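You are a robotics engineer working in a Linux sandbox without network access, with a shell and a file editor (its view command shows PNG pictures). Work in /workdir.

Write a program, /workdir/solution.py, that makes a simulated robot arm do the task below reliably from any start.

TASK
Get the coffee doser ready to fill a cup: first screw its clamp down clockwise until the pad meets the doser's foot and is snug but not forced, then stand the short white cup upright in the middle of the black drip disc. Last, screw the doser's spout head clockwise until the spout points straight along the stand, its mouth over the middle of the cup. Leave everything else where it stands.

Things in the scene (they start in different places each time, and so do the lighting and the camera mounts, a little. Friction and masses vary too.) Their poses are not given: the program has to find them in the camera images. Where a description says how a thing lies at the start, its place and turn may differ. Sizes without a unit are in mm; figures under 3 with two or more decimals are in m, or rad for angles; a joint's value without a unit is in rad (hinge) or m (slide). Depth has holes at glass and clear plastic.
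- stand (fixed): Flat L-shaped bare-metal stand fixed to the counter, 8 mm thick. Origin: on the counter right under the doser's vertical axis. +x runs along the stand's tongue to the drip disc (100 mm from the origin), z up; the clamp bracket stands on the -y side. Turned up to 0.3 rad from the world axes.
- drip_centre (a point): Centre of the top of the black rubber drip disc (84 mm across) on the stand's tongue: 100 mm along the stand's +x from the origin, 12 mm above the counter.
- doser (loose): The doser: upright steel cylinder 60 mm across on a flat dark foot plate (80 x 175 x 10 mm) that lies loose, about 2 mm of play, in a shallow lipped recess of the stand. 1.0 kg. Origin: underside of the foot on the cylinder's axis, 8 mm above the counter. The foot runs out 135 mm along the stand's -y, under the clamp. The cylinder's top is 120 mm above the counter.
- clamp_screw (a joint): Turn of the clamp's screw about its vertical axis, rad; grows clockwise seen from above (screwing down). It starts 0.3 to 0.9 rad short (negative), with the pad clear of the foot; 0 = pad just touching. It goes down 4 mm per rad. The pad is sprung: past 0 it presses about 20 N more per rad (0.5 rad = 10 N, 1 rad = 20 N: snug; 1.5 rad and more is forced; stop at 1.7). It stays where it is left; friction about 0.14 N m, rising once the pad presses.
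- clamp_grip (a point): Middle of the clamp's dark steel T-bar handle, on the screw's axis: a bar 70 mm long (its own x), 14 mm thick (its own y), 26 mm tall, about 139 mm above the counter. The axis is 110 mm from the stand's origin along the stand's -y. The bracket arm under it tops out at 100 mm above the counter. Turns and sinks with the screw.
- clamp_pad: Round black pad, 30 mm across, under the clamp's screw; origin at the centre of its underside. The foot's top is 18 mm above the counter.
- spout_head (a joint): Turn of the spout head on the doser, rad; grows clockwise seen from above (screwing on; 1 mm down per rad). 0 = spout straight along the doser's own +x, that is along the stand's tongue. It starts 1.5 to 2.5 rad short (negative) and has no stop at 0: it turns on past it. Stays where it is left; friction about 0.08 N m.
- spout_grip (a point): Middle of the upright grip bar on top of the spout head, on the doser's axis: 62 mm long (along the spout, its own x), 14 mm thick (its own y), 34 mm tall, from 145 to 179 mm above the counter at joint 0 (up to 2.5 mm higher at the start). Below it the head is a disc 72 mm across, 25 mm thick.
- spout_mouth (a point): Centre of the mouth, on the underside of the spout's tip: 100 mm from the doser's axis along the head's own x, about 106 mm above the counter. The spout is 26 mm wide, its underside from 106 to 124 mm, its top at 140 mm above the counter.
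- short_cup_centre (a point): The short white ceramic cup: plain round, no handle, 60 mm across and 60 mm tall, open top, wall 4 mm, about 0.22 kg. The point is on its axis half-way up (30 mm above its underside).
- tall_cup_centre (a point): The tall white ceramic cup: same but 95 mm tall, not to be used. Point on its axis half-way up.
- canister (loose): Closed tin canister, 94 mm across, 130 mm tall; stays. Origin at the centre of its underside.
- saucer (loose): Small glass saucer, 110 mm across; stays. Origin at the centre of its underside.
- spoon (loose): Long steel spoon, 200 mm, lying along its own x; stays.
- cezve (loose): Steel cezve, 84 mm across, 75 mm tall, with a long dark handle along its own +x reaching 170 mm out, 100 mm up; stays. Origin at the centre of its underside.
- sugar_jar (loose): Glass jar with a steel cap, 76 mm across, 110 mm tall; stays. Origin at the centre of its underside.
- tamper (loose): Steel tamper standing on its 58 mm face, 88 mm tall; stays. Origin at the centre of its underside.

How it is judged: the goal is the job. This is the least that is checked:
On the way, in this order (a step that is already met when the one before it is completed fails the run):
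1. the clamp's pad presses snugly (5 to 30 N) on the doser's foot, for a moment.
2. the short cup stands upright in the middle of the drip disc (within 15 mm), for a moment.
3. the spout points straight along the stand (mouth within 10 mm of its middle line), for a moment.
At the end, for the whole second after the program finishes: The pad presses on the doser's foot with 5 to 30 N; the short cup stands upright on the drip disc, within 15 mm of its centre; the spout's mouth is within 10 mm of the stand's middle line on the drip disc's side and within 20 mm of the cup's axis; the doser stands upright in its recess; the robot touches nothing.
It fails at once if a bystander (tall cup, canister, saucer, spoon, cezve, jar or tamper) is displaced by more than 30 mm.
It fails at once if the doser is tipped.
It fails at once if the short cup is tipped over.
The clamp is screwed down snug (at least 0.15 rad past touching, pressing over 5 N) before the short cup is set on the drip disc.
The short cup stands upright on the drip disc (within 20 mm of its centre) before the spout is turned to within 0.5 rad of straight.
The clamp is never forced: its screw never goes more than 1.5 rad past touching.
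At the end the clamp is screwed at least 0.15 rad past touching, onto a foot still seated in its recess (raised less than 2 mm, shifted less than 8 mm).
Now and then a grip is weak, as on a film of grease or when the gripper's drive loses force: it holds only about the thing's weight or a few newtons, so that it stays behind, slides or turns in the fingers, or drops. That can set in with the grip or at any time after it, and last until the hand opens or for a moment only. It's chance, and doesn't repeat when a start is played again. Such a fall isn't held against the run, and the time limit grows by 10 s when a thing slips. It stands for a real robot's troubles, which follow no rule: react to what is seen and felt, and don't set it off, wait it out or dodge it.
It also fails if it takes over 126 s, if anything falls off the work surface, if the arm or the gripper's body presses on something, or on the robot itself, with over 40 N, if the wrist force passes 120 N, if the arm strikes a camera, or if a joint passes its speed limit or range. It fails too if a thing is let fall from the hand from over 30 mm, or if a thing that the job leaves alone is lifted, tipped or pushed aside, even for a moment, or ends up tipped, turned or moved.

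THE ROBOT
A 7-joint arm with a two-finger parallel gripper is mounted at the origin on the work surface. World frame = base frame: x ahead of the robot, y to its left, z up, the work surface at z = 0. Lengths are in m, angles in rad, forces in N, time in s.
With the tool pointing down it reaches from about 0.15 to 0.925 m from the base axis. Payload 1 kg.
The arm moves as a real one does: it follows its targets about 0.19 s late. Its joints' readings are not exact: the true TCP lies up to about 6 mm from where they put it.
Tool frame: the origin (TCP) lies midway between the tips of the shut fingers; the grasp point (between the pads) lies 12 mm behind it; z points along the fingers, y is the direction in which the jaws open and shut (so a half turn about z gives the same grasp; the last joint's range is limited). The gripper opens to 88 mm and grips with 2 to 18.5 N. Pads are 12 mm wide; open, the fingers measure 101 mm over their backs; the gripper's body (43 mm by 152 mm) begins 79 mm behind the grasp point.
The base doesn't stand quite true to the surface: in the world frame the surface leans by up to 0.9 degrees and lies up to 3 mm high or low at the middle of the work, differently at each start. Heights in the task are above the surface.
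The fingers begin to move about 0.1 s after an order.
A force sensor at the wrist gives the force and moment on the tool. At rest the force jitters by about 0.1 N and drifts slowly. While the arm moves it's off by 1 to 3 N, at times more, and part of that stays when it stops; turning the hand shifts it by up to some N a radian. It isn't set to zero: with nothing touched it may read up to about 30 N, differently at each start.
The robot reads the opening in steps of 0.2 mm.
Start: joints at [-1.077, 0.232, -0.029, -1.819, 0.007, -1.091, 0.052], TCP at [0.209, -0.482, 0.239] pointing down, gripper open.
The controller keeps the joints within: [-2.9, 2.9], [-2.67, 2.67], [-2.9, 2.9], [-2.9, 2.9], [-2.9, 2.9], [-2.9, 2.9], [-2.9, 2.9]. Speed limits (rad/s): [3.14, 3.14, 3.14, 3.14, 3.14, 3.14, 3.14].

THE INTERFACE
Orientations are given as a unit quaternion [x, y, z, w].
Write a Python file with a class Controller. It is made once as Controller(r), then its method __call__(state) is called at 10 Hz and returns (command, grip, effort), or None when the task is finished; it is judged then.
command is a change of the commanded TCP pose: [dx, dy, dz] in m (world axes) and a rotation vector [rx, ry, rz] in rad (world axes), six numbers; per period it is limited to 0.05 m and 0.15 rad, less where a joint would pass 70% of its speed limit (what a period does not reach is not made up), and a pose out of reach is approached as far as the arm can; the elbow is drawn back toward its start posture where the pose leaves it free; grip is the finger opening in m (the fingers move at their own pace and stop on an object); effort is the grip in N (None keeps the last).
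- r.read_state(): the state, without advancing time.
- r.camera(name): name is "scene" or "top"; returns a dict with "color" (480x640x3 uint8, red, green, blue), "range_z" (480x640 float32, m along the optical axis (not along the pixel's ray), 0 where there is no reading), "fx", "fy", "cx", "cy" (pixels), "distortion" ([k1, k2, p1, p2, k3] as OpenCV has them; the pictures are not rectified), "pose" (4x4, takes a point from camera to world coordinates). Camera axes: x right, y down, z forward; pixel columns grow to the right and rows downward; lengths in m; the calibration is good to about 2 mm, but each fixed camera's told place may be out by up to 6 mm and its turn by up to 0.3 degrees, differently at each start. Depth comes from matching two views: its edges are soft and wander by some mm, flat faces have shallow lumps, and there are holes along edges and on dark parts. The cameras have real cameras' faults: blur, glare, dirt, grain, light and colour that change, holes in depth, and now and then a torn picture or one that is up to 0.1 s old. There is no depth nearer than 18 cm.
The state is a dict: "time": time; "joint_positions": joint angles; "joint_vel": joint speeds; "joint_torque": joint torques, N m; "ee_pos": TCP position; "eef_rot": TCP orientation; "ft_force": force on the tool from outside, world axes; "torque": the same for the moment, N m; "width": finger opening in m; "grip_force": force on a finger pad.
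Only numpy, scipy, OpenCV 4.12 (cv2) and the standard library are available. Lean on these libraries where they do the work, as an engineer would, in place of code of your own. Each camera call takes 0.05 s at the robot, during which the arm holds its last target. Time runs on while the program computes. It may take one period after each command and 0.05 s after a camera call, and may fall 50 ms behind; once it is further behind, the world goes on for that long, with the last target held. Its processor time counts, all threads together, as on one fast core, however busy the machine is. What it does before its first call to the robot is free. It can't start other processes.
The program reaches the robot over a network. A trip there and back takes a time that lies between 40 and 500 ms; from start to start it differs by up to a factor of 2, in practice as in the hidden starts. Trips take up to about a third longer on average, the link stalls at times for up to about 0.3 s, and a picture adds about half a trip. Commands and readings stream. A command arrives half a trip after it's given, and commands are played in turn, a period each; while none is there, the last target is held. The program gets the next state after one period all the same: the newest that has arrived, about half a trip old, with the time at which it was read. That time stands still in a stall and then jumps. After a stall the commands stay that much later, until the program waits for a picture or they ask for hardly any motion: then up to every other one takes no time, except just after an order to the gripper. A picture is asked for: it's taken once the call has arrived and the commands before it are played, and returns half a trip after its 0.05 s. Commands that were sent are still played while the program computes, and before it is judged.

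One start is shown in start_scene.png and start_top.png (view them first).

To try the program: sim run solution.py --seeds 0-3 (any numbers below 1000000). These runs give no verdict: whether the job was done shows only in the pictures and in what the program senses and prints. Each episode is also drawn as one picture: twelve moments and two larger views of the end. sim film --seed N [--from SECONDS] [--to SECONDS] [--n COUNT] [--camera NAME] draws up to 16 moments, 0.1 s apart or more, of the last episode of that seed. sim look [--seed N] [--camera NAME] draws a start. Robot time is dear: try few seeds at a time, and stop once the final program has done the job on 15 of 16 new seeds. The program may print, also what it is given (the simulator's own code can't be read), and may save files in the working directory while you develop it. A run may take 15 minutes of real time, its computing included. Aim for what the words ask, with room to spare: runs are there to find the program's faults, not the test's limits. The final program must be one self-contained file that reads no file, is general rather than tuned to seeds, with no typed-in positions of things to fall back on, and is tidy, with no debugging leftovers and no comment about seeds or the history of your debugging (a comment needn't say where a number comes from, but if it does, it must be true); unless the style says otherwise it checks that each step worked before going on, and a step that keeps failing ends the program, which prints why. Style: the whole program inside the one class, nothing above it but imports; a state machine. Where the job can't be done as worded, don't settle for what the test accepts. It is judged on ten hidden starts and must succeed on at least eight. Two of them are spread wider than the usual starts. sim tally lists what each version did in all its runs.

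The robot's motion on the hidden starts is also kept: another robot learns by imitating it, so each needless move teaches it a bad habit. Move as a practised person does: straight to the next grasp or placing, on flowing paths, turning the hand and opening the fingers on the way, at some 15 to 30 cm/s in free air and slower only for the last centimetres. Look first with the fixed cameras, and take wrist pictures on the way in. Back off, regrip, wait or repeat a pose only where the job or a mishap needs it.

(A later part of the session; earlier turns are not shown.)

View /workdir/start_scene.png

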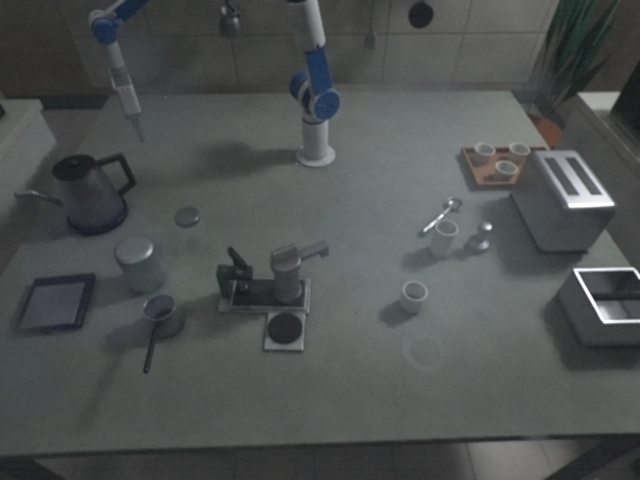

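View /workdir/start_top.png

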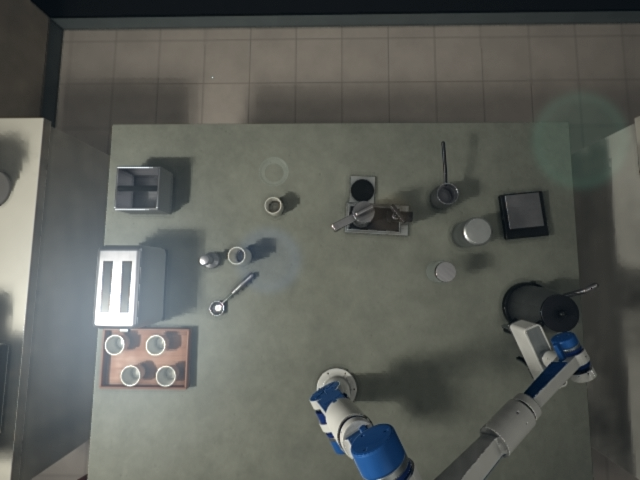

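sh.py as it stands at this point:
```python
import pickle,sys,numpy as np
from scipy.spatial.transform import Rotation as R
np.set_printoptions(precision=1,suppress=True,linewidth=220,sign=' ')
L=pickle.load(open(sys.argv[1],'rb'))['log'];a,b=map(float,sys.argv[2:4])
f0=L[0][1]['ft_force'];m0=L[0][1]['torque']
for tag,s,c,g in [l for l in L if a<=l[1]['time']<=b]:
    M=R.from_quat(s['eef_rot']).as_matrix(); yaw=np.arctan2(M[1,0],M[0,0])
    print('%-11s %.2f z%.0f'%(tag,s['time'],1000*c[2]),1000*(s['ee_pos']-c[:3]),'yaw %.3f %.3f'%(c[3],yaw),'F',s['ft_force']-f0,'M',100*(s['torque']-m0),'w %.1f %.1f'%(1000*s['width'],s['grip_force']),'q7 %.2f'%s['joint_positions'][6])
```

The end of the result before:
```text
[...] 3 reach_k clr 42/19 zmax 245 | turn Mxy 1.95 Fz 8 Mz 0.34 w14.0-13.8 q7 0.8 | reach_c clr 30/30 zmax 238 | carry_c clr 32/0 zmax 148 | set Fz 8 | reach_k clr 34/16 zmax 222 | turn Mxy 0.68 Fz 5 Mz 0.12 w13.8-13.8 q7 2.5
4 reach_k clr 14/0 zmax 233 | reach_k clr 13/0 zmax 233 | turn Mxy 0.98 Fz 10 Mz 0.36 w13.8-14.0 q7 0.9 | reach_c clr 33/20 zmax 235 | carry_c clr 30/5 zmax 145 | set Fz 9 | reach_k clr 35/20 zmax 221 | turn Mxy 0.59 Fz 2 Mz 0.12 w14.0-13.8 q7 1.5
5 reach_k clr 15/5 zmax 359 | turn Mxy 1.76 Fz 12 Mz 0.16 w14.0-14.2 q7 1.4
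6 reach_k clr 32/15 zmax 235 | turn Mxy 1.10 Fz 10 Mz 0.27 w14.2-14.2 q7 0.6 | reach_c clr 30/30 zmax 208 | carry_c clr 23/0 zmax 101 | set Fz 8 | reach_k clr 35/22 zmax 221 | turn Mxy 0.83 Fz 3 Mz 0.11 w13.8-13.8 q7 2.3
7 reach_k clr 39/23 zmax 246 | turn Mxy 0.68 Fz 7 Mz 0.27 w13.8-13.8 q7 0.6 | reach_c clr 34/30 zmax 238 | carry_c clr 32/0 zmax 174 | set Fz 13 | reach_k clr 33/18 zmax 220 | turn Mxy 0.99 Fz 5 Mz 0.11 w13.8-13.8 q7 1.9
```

```bash
cd /workdir; python3 sh.py data/r4.pkl 4.7 12.4 | cut -c1-140;echo; python3 sh.py data/r5.pkl 5 13| cut -c1-140; sim film --seed 4 --from 4.5 --to 12 --n 12; sim film --seed 5 --from 2 --to 12.5 --n 12
```

```text
grip_knob   4.76 z134 [-13.2  -9.7  52.3] yaw 0.080 0.045 F [ 3.4 -2.4  1.3] M [-0.  -8.6 -9.1] w 55.9 0.0 q7 0.03
grip_knob   4.86 z134 [-4.6 -2.4 41. ] yaw 0.080 0.068 F [ 3.9  0.8  2.3] M [ 1.6 -9.5 -9.1] w 55.9 0.0 q7 0.03
grip_knob   4.97 z134 [-0.2 -0.7 29. ] yaw 0.080 0.077 F [ 1.7 -0.3 -0.2] M [ 0.1 -9.  -9.1] w 55.9 0.0 q7 0.02
grip_knob   5.07 z134 [ 0.5 -0.6 18.7] yaw 0.080 0.079 F [ 2.4  0.7 -1.1] M [ 0.3 -7.1 -9.5] w 55.9 0.0 q7 0.02
grip_knob   5.17 z134 [ 0.2 -0.7 10.6] yaw 0.080 0.079 F [ 3.  -0.4 -0.6] M [ 0.7 -8.  -9.2] w 55.9 0.0 q7 0.02
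grip_knob   5.28 z134 [ 0.1 -0.7  4.9] yaw 0.080 0.080 F [ 2.8 -0.9  0.1] M [-0.4 -7.2 -9.3] w 55.9 0.0 q7 0.02
grip_knob   5.37 z134 [ 0.2 -0.7  2.4] yaw 0.080 0.080 F [ 2.1 -0.6 -0.1] M [ 0.2 -8.  -9.2] w 55.9 0.0 q7 0.02
grip_knob   5.45 z134 [-0.1 -0.6  1.4] yaw 0.080 0.080 F [ 2.4 -0.9 -0.4] M [-0.1 -7.7 -9.5] w 50.9 0.0 q7 0.01
grip_knob   5.58 z134 [-0.9 -0.5  0.4] yaw 0.080 0.080 F [ 2.8 -0.8 -0. ] M [ 0.1 -6.6 -9.2] w 29.7 0.0 q7 0.01
regrip_knob 5.66 z134 [-1.   0.3  0.3] yaw 0.080 0.081 F [ 1.3  0.   1. ] M [  5.9  19.7 -10.1] w 22.1 18.5 q7 0.01
regrip_knob 5.77 z134 [-1.   0.3  0.3] yaw 0.080 0.081 F [ 0.9  0.5  1.1] M [26.1 25.6 -9.7] w 22.1 18.5 q7 0.00
regrip_knob 5.87 z134 [-1.   0.2  0.3] yaw 0.080 0.081 F [ 0.3  0.7  1.1] M [31.7 37.5 -9.3] w 22.1 18.5 q7 -0.00
regrip_knob 5.94 z134 [-1.   0.2  0.2] yaw 0.095 0.081 F [-0.2  1.1  1.5] M [36.1 44.6 -9.9] w 22.1 18.5 q7 -0.00
regrip_knob 6.06 z134 [-1.   0.2  0.1] yaw 0.136 0.081 F [-0.8  1.4  1.6] M [43.  58.  -9.1] w 22.1 18.5 q7 -0.01
regrip_knob 6.09 z135 [-1.   0.2 -0.2] yaw 0.206 0.081 F [-1.   1.5  1.8] M [45.4 61.8 -8.9] w 22.1 18.5 q7 -0.01
regrip_knob 6.25 z135 [ 0.7 -0.6 -0.3] yaw 0.302 0.081 F [ 2.9 -1.  -0.2] M [ -1.8 -13.4  -9.4] w 27.3 0.0 q7 -0.01
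regrip_knob 6.37 z135 [ 2.1 -2.   0.3] yaw 0.385 0.078 F [ 2.4 -1.   0.2] M [-0.6 -7.2 -9. ] w 46.9 0.0 q7 -0.02
regrip_knob 6.43 z136 [ 1.6 -1.8 -0.2] yaw 0.446 0.078 F [ 2.3 -1.2 -0.4] M [-0.7 -7.1 -9.4] w 53.9 0.0 q7 -0.02
regrip_knob 6.57 z136 [ 0.8 -1.2 -0.7] yaw 0.490 0.085 F [ 2.8 -0.6  0. ] M [-0.9 -7.3 -9.6] w 55.9 0.0 q7 -0.03
regrip_knob 6.67 z136 [ 0.5 -0.9 -0.9] yaw 0.522 0.106 F [ 2.8 -1.3  0.1] M [-0.5 -8.3 -9.4] w 55.9 0.0 q7 -0.05
regrip_knob 6.73 z136 [ 0.5 -0.9 -0.9] yaw 0.542 0.131 F [ 2.5  0.3 -0.3] M [-0.4 -7.5 -9.7] w 55.9 0.0 q7 -0.08
regrip_knob 6.84 z136 [ 0.6 -1.3 -1. ] yaw 0.553 0.194 F [ 3.3 -0.3 -0.3] M [ 0.3 -8.1 -9.5] w 55.9 0.0 q7 -0.14
grip_knob   6.93 z136 [ 1.1 -1.1 -0.9] yaw 0.553 0.265 F [ 4.6  0.8  0.9] M [  0.6  -8.6 -10.2] w 55.9 0.0 q7 -0.21
grip_knob   7.07 z136 [ 1.6 -1.  -0.5] yaw 0.553 0.367 F [ 2.7 -1.5  0.2] M [  1.3  -8.9 -10.3] w 55.9 0.0 q7 -0.30
grip_knob   7.14 z136 [ 1.6 -0.9 -0.3] yaw 0.553 0.414 F [ 3.8 -0.8 -0.5] M [  1.   -9.3 -10.8] w 55.9 0.0 q7 -0.35
grip_knob   7.27 z136 [ 1.6 -1.  -0. ] yaw 0.553 0.476 F [ 3.5 -0.1  0.4] M [  1.7  -9.8 -10.4] w 55.9 0.0 q7 -0.41
grip_knob   7.37 z136 [ 1.5 -1.   0. ] yaw 0.553 0.510 F [ 3.8 -0.6 -0.1] M [  2.7  -9.7 -10.6] w 55.9 0.0 q7 -0.44
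grip_knob   7.47 z136 [ 1.3 -0.4  0.1] yaw 0.553 0.534 F [ 3.8  0.1  0.1] M [  1.9  -9.5 -11.1] w 55.9 0.0 q7 -0.47
grip_knob   7.56 z136 [ 0.9 -0.4  0.3] yaw 0.553 0.545 F [ 3.8 -0.3  0.2] M [  2.4  -8.8 -11. ] w 55.9 0.0 q7 -0.48
grip_knob   7.65 z136 [ 0.4 -0.6  0.4] yaw 0.553 0.550 F [ 3.7  0.1  0.1] M [  2.   -9.3 -11.2] w 50.9 0.0 q7 -0.49
grip_knob   7.75 z136 [-0.2 -0.6  0.4] yaw 0.553 0.552 F [ 3.8 -0.5 -0.2] M [  2.5  -9.3 -11.2] w 34.2 0.0 q7 -0.49
grip_knob   7.87 z136 [-1.1  0.1  0.4] yaw 0.553 0.552 F [ 3.3  0.3  0.1] M [  4.3  13.1 -24.4] w 19.3 16.0 q7 -0.50
regrip_knob 7.97 z136 [-1.1  0.1  0.4] yaw 0.553 0.553 F [ 4.2  0.7 -3.8] M [ 14.2 -17.9 -24.4] w 19.3 15.7 q7 -0.50
regrip_knob 8.05 z136 [-1.1  0.1  0.4] yaw 0.553 0.553 F [ 3.8  0.8 -3.5] M [ 17.5  -9.  -24.8] w 19.3 15.8 q7 -0.50
regrip_knob 8.16 z136 [-1.1  0.1  0.4] yaw 0.553 0.553 F [ 2.2  1.2 -2.4] M [ 25.1  18.2 -24.8] w 19.3 15.9 q7 -0.50
regrip_knob 8.24 z136 [-1.1  0.1  0.3] yaw 0.569 0.553 F [ 1.5  1.5 -2. ] M [ 28.4  29.8 -25.1] w 19.3 15.9 q7 -0.51
regrip_knob 8.37 z136 [-1.1  0.1  0.1] yaw 0.615 0.553 F [ 0.5  2.  -1.4] M [ 35.4  48.2 -24.2] w 19.3 16.0 q7 -0.51
regrip_knob 8.46 z137 [-1.1  0.  -0.2] yaw 0.692 0.553 F [-0.4  2.1 -0.8] M [ 39.7  61.5 -24.8] w 19.3 16.1 q7 -0.51
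regrip_knob 8.56 z137 [ 1.1 -0.9  0.5] yaw 0.765 0.554 F [ 2.7 -0.2 -0.5] M [  2.8 -10.1 -10.5] w 25.6 0.0 q7 -0.51
regrip_knob 8.68 z137 [ 2.6 -1.8  1.3] yaw 0.816 0.552 F [ 3.7 -0.7 -0. ] M [  1.8  -9.4 -11.1] w 45.4 0.0 q7 -0.52
regrip_knob 8.77 z137 [ 2.1 -1.5  0.8] yaw 0.853 0.553 F [ 3.7 -0.3 -0.2] M [  1.8  -9.1 -11. ] w 54.4 0.0 q7 -0.52
regrip_knob 8.87 z137 [ 1.6 -1.1  0.4] yaw 0.879 0.559 F [ 3.6 -0.5 -0.1] M [  1.4  -8.9 -11.1] w 55.7 0.0 q7 -0.53
regrip_knob 8.95 z137 [ 1.5 -1.   0.3] yaw 0.890 0.576 F [ 4.3  0.1  0.1] M [  2.2  -9.7 -10.8] w 55.9 0.0 q7 -0.54
grip_knob   9.03 z137 [ 1.4 -1.1  0.2] yaw 0.890 0.604 F [ 3.7 -0.1 -0.1] M [  1.7  -9.4 -11.8] w 55.9 0.0 q7 -0.57
grip_knob   9.09 z137 [ 1.2 -1.3  0. ] yaw 0.890 0.641 F [ 3.8 -0.7  1.1] M [  2.1 -10.  -11.1] w 55.9 0.0 q7 -0.61
grip_knob   9.22 z137 [ 1.1 -1.  -0.5] yaw 0.890 0.720 F [ 4.1 -0.3  0.6] M [  2.9  -9.9 -11.3] w 55.9 0.0 q7 -0.68
grip_knob   9.36 z137 [ 1.1 -0.9 -0.3] yaw 0.890 0.798 F [ 4.5 -0.   0.7] M [  3.7  -9.7 -11.4] w 55.9 0.0 q7 -0.76
grip_knob   9.43 z137 [ 1.1 -0.9 -0.2] yaw 0.890 0.829 F [ 3.7  0.8 -0.2] M [  3.6  -9.5 -11. ] w 55.9 0.0 q7 -0.79
grip_knob   9.57 z137 [ 1.  -0.9  0. ] yaw 0.890 0.867 F [ 3.9 -0.   0.5] M [  3.8 -10.6 -11.4] w 55.9 0.0 q7 -0.82
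grip_knob   9.65 z137 [ 0.8 -0.8  0.2] yaw 0.890 0.880 F [ 4.2 -0.4  0.3] M [  2.7 -10.7 -10.9] w 55.9 0.0 q7 -0.84
grip_knob   9.76 z137 [ 0.6 -0.1  0.4] yaw 0.890 0.888 F [ 4.  0.  0.] M [  4.6 -10.9 -10.6] w 49.7 0.0 q7 -0.85
grip_knob   9.85 z137 [ 0.1 -0.4  0.4] yaw 0.890 0.889 F [ 4.1 -0.3  0. ] M [  3.7 -10.2 -10.7] w 34.2 0.0 q7 -0.85
grip_knob   9.97 z137 [-0.4  0.1  0.4] yaw 0.890 0.890 F [ 4.5  0.7  0.6] M [ 22.6 -18.3 -26.9] w 26.2 13.3 q7 -0.85
grip_knob   10.07 z137 [-0.8 -0.   0.5] yaw 0.890 0.890 F [ 2.8  1.3  1.4] M [ 27.2  11.3 -27.5] w 25.1 13.8 q7 -0.85
grip_knob   10.18 z137 [-1.  -0.2  0.7] yaw 0.890 0.890 F [ 2.9  1.2 -0.5] M [ 24.   10.6 -26.4] w 24.5 13.8 q7 -0.86
regrip_knob 10.25 z137 [-1.1 -0.2  0.7] yaw 0.890 0.890 F [ 2.4  1.6 -0.4] M [ 26.5  21.  -25.8] w 24.3 13.7 q7 -0.86
regrip_knob 10.35 z137 [-1.1 -0.2  0.7] yaw 0.890 0.890 F [ 1.5  1.9  0.2] M [ 30.8  38.9 -26.3] w 24.3 13.7 q7 -0.86
regrip_knob 10.43 z137 [-1.1 -0.2  0.7] yaw 0.890 0.890 F [ 0.2  2.   1.3] M [ 33.6  55.3 -25.7] w 24.3 13.7 q7 -0.86
regrip_knob 10.54 z137 [-1.1 -0.2  0.6] yaw 0.908 0.890 F [-0.8  2.2  2.4] M [ 38.   76.2 -26. ] w 24.3 13.7 q7 -0.86
regrip_knob 10.60 z138 [-1.1 -0.2  0.4] yaw 0.957 0.890 F [-0.9  2.2  2.5] M [ 39.7  79.9 -26.2] w 24.3 13.7 q7 -0.87
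regrip_knob 10.70 z138 [-1.1 -0.2  0.1] yaw 1.039 0.890 F [-1.   2.4  2.6] M [ 39.2  80.2 -26.5] w 24.3 13.7 q7 -0.87
regrip_knob 10.88 z138 [ 1.2 -1.   0.2] yaw 1.153 0.892 F [ 3.7  0.2 -0.2] M [  4.9 -10.5 -11.3] w 33.1 0.0 q7 -0.87
regrip_knob 10.97 z139 [ 1.9 -1.4  0.2] yaw 1.256 0.890 F [ 4.3  0.5  0.1] M [  4.5  -9.5 -11.5] w 50.1 0.0 q7 -0.87
regrip_knob 11.07 z139 [ 1.5 -1.2 -0.4] yaw 1.329 0.890 F [ 4.1  0.8  0.4] M [  4.6  -9.4 -12. ] w 55.2 0.0 q7 -0.87
regrip_knob 11.18 z139 [ 1.2 -0.9 -0.7] yaw 1.381 0.898 F [ 4.1  0.2  0.2] M [  4.4 -10.1 -11.8] w 55.9 0.0 q7 -0.88
regrip_knob 11.26 z139 [ 1.  -0.9 -0.9] yaw 1.418 0.917 F [ 4.   0.7  0.3] M [  5.   -9.6 -11.3] w 55.9 0.0 q7 -0.90
regrip_knob 11.35 z140 [ 1.2 -1.3 -1. ] yaw 1.438 0.959 F [ 3.3  0.4 -0.7] M [  4.   -9.5 -11.5] w 55.9 0.0 q7 -0.94
regrip_knob 11.47 z140 [ 1.2 -1.  -1.4] yaw 1.451 1.048 F [ 4.9  0.8 -1. ] M [  5.1 -10.4 -11.5] w 55.9 0.0 q7 -1.02
grip_knob   11.57 z140 [ 1.2 -0.9 -1.1] yaw 1.451 1.152 F [ 4.3  0.7 -1.2] M [  6.1  -9.4 -10.9] w 55.9 0.0 q7 -1.12
grip_knob   11.66 z140 [ 1.2 -0.8 -0.8] yaw 1.451 1.227 F [ 5.3  1.8 -0.1] M [  6.8 -10.4 -10.8] w 55.9 0.0 q7 -1.19
grip_knob   11.75 z140 [ 1.2 -0.8 -0.5] yaw 1.451 1.297 F [ 4.9  2.  -0.5] M [  6.7 -10.  -10.6] w 55.9 0.0 q7 -1.26
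grip_knob   11.85 z140 [ 1.3 -0.4 -0.3] yaw 1.451 1.355 F [ 4.1  1.9  0.1] M [ 30.3 -10.9 -14.3] w 55.9 0.6 q7 -1.31
stand_back  11.93 z140 [ 1.3  0.4 -0.3] yaw 1.451 1.391 F [ 4.1  2.2  0.4] M [ 24.7 -11.5 -29.5] w 55.9 3.0 q7 -1.35
stand_back  12.01 z140 [ 1.3  0.4 -0.2] yaw 1.451 1.414 F [ 4.7  2.2  0.2] M [ 31.5 -13.6 -25.5] w 55.9 2.6 q7 -1.37
stand_back  12.17 z140 [ 1.2  0.4 -0. ] yaw 1.451 1.444 F [ 5.9  2.5 -2.1] M [ 23.9 -36.3 -24.6] w 55.9 2.3 q7 -1.40
stand_back  12.27 z144 [-0.5 -0.3 -4.3] yaw 1.451 1.448 F [ 2.2  3.2  0.6] M [ 27.8  30.9 -30.5] w 48.6 5.6 q7 -1.41
stand_back  12.30 z154 [ -1.   -0.6 -13.9] yaw 1.451 1.448 F [ 1.4  2.5  0.6] M [ 26.2  34.4 -32.2] w 43.2 7.1 q7 -1.41

reach_knob  5.00 z137 [ -8.1 -10.7 106. ] yaw 0.709 0.668 F [-2.7 -1.7 -2.1] M [-13.7  -4.5  67.8] w 55.9 0.0 q7 -0.53
reach_knob  5.11 z135 [-3.2 -4.1 81.4] yaw 0.709 0.693 F [ 0.1 -0.5  0.1] M [-14.9  -5.9  69.3] w 55.9 0.0 q7 -0.53
grip_knob   5.21 z135 [-1.1 -0.8 58.3] yaw 0.709 0.706 F [-0.2 -3.9  1. ] M [-14.9  -3.8  68.8] w 55.9 0.0 q7 -0.53
grip_knob   5.31 z135 [-0.3  0.8 39.5] yaw 0.709 0.712 F [ 0.1 -3.6 -0.7] M [-16.2  -6.3  69.9] w 55.9 0.0 q7 -0.53
grip_knob   5.38 z135 [-0.1  1.3 28.5] yaw 0.709 0.714 F [-0.8 -2.2 -1.3] M [-15.8  -5.   69.6] w 55.9 0.0 q7 -0.52
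grip_knob   5.52 z135 [  0.1   0.9  14.4] yaw 0.709 0.713 F [-1.3 -2.9 -0.2] M [-16.   -5.4  70. ] w 55.9 0.0 q7 -0.52
grip_knob   5.58 z135 [ 0.2  0.5  9.5] yaw 0.709 0.711 F [ 0.3 -2.7 -0.8] M [-16.3  -6.2  69.9] w 55.9 0.0 q7 -0.52
grip_knob   5.65 z135 [ 0.2  0.   5.8] yaw 0.709 0.711 F [-1.6 -3.  -0.6] M [-16.4  -5.   70.1] w 55.9 0.0 q7 -0.52
grip_knob   5.82 z135 [ 0.1 -0.4  1.8] yaw 0.709 0.710 F [-1.  -3.4  0.7] M [-16.6  -5.3  70.1] w 52.9 0.0 q7 -0.53
grip_knob   5.90 z135 [-0.4 -0.5  1. ] yaw 0.709 0.710 F [-1.  -3.2  0.4] M [-15.1  -5.5  69.4] w 40.2 0.0 q7 -0.53
grip_knob   5.97 z135 [-0.8 -0.5  0.5] yaw 0.709 0.710 F [-1.3 -3.2  0.1] M [-15.2  -4.9  69.8] w 28.2 0.0 q7 -0.53
turn_knob   6.07 z135 [-1.9  1.3  0.5] yaw 0.689 0.713 F [-10.4  -0.8  12.6] M [  35.4  164.7   78.6] w 14.0 19.2 q7 -0.54
turn_knob   6.15 z135 [-1.2  0.8  0.7] yaw 0.648 0.713 F [-7.6  0.3  6.8] M [  44.7  112.9   76.9] w 14.0 18.2 q7 -0.54
turn_knob   6.29 z134 [-0.7  0.5  1. ] yaw 0.572 0.713 F [-7.2  0.1  6.3] M [  43.   106.3   76.4] w 14.0 18.1 q7 -0.54
turn_knob   6.38 z134 [-0.4  0.3  1.4] yaw 0.477 0.713 F [-7.2  0.2  6.3] M [  43.3  106.2   76.2] w 14.0 18.1 q7 -0.55
turn_knob   6.49 z134 [-0.2  0.1  1.8] yaw 0.382 0.713 F [-7.2  0.1  6.4] M [  43.3  106.4   75.8] w 14.0 18.1 q7 -0.55
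turn_knob   6.62 z133 [-0.2  0.1  2.1] yaw 0.286 0.711 F [-6.5 -0.1  5.7] M [ 36.6  95.7  80.6] w 14.0 18.4 q7 -0.55
turn_knob   6.71 z133 [-0.1  0.   2.5] yaw 0.190 0.696 F [-5.  -1.1  4.4] M [ 23.   65.1  84.4] w 14.0 18.5 q7 -0.54
turn_knob   6.81 z132 [-0.1  0.   2.7] yaw 0.095 0.661 F [-4.1 -1.1  2.7] M [ 20.2  49.1  84.6] w 14.0 18.7 q7 -0.51
turn_knob   6.88 z132 [-0.1 -0.   2.9] yaw -0.001 0.618 F [-2.4 -0.5  0.9] M [ 14.9  35.5  83.6] w 14.0 18.7 q7 -0.47
turn_knob   7.00 z132 [-0. -0.  3.] yaw -0.096 0.529 F [-1.4 -1.4  1.1] M [  9.7  20.6  81.8] w 14.0 18.7 q7 -0.39
turn_knob   7.11 z131 [-0. -0.  3.] yaw -0.192 0.432 F [-3.  -1.9  0.9] M [  6.6  13.1  78.3] w 14.0 18.7 q7 -0.30
turn_knob   7.22 z131 [-0.  -0.   2.9] yaw -0.288 0.331 F [-1.8 -1.8  1.2] M [  3.7   9.6  76.1] w 14.0 18.7 q7 -0.21
turn_knob   7.32 z131 [-0. -0.  3.] yaw -0.383 0.236 F [-1.9 -1.   1.2] M [  1.7   8.   72.4] w 14.0 18.7 q7 -0.12
turn_knob   7.40 z130 [-0.  -0.   3.1] yaw -0.479 0.156 F [-1.1 -3.3  1.3] M [-0.   6.3 70.2] w 14.0 18.6 q7 -0.05
turn_knob   7.51 z130 [-0. -0.  3.] yaw -0.574 0.053 F [-0.9 -0.8  0.9] M [  0.    6.6  65.1] w 14.0 18.7 q7 0.04
turn_knob   7.61 z129 [-0. -0.  3.] yaw -0.670 -0.043 F [-1.2 -2.   0.3] M [-0.4  7.1 61.5] w 14.2 18.7 q7 0.13
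turn_knob   7.70 z129 [-0. -0.  3.] yaw -0.757 -0.130 F [-1.2 -1.5  0.5] M [-2.   7.4 57.7] w 14.2 18.7 q7 0.21
turn_knob   7.79 z129 [-0. -0.  3.] yaw -0.821 -0.218 F [-1.1 -0.3  1.6] M [-1.3  8.8 55.9] w 14.2 18.8 q7 0.29
turn_knob   7.87 z129 [-0.  -0.   2.9] yaw -0.867 -0.289 F [-1.1 -1.1  0.4] M [-1.9  8.7 53.3] w 14.2 18.8 q7 0.36
turn_knob   7.95 z128 [ 0.  -0.   2.7] yaw -0.900 -0.369 F [-0.5 -0.1  0.3] M [-1.1  9.6 51. ] w 14.2 19.0 q7 0.43
turn_knob   8.02 z128 [ 0.  -0.   2.5] yaw -0.913 -0.432 F [-0.1  1.2  0.3] M [-2.1  9.6 49.8] w 14.2 19.1 q7 0.49
turn_knob   8.10 z128 [ 0.  -0.   2.2] yaw -0.927 -0.512 F [-1.  -0.1  0.8] M [-1.4 10.7 48. ] w 14.2 19.2 q7 0.57
turn_knob   8.31 z128 [ 0.   0.   1.5] yaw -0.927 -0.697 F [-0.4  0.8  1. ] M [-0.4 12.1 43.1] w 14.2 19.5 q7 0.74
turn_knob   8.36 z128 [ 0.   0.   1.4] yaw -0.927 -0.733 F [ 0.1  0.7  1.1] M [-1.7 10.8 41.7] w 14.2 19.6 q7 0.77
turn_knob   8.49 z128 [ 0.   0.   1.1] yaw -0.927 -0.813 F [-0.5  0.7  0.8] M [-0.7 11.1 39.5] w 14.2 19.8 q7 0.85
turn_knob   8.62 z128 [ 0.   0.   0.9] yaw -0.927 -0.866 F [-0.5  1.6  1.1] M [  0.   11.8  38.7] w 14.2 19.8 q7 0.90
turn_knob   8.69 z128 [ 0.   0.   0.8] yaw -0.927 -0.887 F [ 0.2  0.   0.3] M [-0.5 10.8 37.8] w 14.2 19.8 q7 0.92
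turn_knob   8.78 z128 [ 0.  -0.   0.8] yaw -0.927 -0.905 F [ 0.6  0.5  0.4] M [-2.3 11.  37.7] w 14.2 19.8 q7 0.94
turn_knob   8.92 z128 [ 0.  -0.   0.7] yaw -0.943 -0.921 F [-2.4  1.6  2.8] M [ 18.6  49.1  36.8] w 14.2 20.0 q7 0.95
turn_knob   9.00 z128 [ 0.  -0.   0.9] yaw -0.988 -0.924 F [-4.   1.5  5.7] M [ 24.2  74.2  36.1] w 14.2 20.2 q7 0.96
turn_knob   9.10 z128 [ 0. -0.  1.] yaw -1.027 -0.926 F [-4.4  1.6  5.2] M [ 25.4  76.2  35.5] w 14.2 20.2 q7 0.96
turn_knob   9.22 z128 [ 0.  -0.   1.1] yaw -1.056 -0.926 F [-3.8  1.8  4.7] M [ 27.1  67.9  35.9] w 14.2 20.2 q7 0.96
turn_knob   9.28 z128 [-0.  -0.   1.2] yaw -1.070 -0.926 F [-4.   2.   4.9] M [ 29.4  72.   36. ] w 14.2 20.2 q7 0.96
turn_knob   9.28 z128 [-0.  -0.   1.2] yaw -1.070 -0.926 F [-4.   2.   4.9] M [ 29.4  72.   36. ] w 14.2 20.2 q7 0.96
turn_knob   9.50 z128 [ 0.  -0.   1.1] yaw -1.070 -0.938 F [-3.8  2.   4.4] M [ 35.2  71.4  36.6] w 14.2 20.2 q7 0.98
turn_knob   9.60 z128 [ 0.  -0.   1.1] yaw -1.070 -0.963 F [-3.4  1.8  3.9] M [ 35.7  68.7  37.1] w 14.2 20.2 q7 1.00
turn_knob   9.71 z128 [ 0.  0.  1.] yaw -1.070 -1.000 F [-1.2  2.2 -0.2] M [ 25.9  44.4  37.7] w 14.2 20.0 q7 1.04
turn_knob   9.81 z128 [ 0.  -0.   0.8] yaw -1.070 -1.030 F [-1.3  2.1  0.8] M [ 32.6  34.3  36.2] w 14.2 20.2 q7 1.07
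turn_knob   9.91 z128 [ 0.  -0.   0.8] yaw -1.070 -1.052 F [-0.7  3.3  0.9] M [ 39.4  23.1  35.4] w 14.2 20.3 q7 1.09
turn_knob   9.97 z128 [-0.  -0.   0.8] yaw -1.086 -1.061 F [-0.4  3.   0.7] M [ 40.2  18.5  35.1] w 14.2 20.2 q7 1.10
turn_knob   10.11 z128 [ 0.  -0.   0.9] yaw -1.129 -1.068 F [-1.4  3.8  1.5] M [ 55.3  40.2  34.4] w 14.2 20.5 q7 1.11
turn_knob   10.22 z127 [ 0. -0.  1.] yaw -1.168 -1.069 F [-2.9  3.7  5.8] M [ 60.3  64.1  33.4] w 14.2 20.8 q7 1.11
turn_knob   10.31 z127 [ 0.  -0.   1.1] yaw -1.195 -1.070 F [-4.1  3.8  5.3] M [ 60.3  80.7  33.3] w 14.2 20.7 q7 1.11
turn_knob   10.41 z127 [ 0.  -0.   1.2] yaw -1.210 -1.070 F [-4.8  3.9  5.6] M [ 61.6  92.4  33.5] w 14.2 20.7 q7 1.11
turn_knob   10.52 z127 [ 0.  -0.   1.2] yaw -1.210 -1.071 F [-4.9  3.9  5. ] M [ 61.   88.   34.9] w 14.2 20.7 q7 1.12
turn_knob   10.62 z127 [ 0.  -0.   1.1] yaw -1.210 -1.082 F [-4.2  4.1  4.3] M [ 59.4  83.9  34.4] w 14.2 20.7 q7 1.13
turn_knob   10.71 z127 [-0.  -0.   1.1] yaw -1.210 -1.105 F [-3.5  3.6  2. ] M [ 50.2  65.   35.1] w 14.2 20.5 q7 1.15
turn_knob   10.82 z127 [ 0. -0.  1.] yaw -1.210 -1.141 F [-1.9  3.7 -0.1] M [ 47.8  47.1  36. ] w 14.2 20.4 q7 1.19
turn_knob   10.92 z127 [ 0.  -0.   0.8] yaw -1.210 -1.171 F [-2.   3.6  1.4] M [ 53.2  40.8  35.2] w 14.2 20.5 q7 1.21
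turn_knob   11.01 z127 [ 0.   0.   0.8] yaw -1.210 -1.191 F [-1.5  3.9  1. ] M [ 58.3  39.2  34.8] w 14.2 20.5 q7 1.23
turn_knob   11.10 z127 [ 0.  -0.   0.8] yaw -1.225 -1.202 F [-1.4  4.1  0.1] M [ 57.8  41.1  33.8] w 14.2 20.5 q7 1.25
turn_knob   11.22 z127 [ 0.  -0.   0.9] yaw -1.270 -1.208 F [-2.7  4.5  1.2] M [ 72.7  63.2  33.8] w 14.2 20.6 q7 1.25
turn_knob   11.31 z127 [ 0. -0.  1.] yaw -1.309 -1.209 F [-4.4  4.8  5.1] M [ 75.9  91.9  32. ] w 14.2 20.9 q7 1.25
turn_knob   11.41 z127 [ 0.  -0.   1.1] yaw -1.337 -1.210 F [-4.9  4.8  6. ] M [ 76.7  99.2  31.6] w 14.2 20.9 q7 1.26
turn_knob   11.52 z127 [ 0.  -0.   1.2] yaw -1.351 -1.210 F [-4.8  4.7  5.6] M [ 75.4  95.7  32.2] w 14.2 20.9 q7 1.26
turn_knob   11.61 z127 [-0.  -0.   1.2] yaw -1.351 -1.211 F [-4.4  4.8  5.6] M [ 74.8  93.6  33.3] w 14.2 21.0 q7 1.26
turn_knob   11.70 z127 [ 0.  -0.   1.1] yaw -1.351 -1.219 F [-4.4  4.6  5.7] M [ 73.9  90.3  33.1] w 14.2 20.9 q7 1.27
turn_knob   11.80 z127 [ 0.  -0.   1.1] yaw -1.351 -1.243 F [-4.2  3.3  2.5] M [ 60.1  76.   34.7] w 14.2 20.7 q7 1.29
turn_knob   11.87 z127 [-0. -0.  1.] yaw -1.351 -1.264 F [-2.6  3.   0.7] M [ 57.8  59.   34.2] w 14.2 20.7 q7 1.31
turn_knob   12.02 z127 [ 0.  -0.   0.8] yaw -1.351 -1.312 F [-1.5  3.9  1.9] M [ 67.   43.4  33.8] w 14.2 20.8 q7 1.36
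turn_knob   12.05 z127 [ 0.  -0.   0.8] yaw -1.351 -1.321 F [-1.1  4.7  1.8] M [ 69.1  41.5  33.2] w 14.2 20.9 q7 1.37
failed      12.15 z127 [ 0.  -0.   0.7] yaw -1.351 -1.338 F [-1.1  4.5  2. ] M [ 71.4  40.3  32.2] w 14.2 20.9 q7 1.38
picture: /workdir/pics/part_0_4.png
picture: /workdir/pics/part_1_5.png
```

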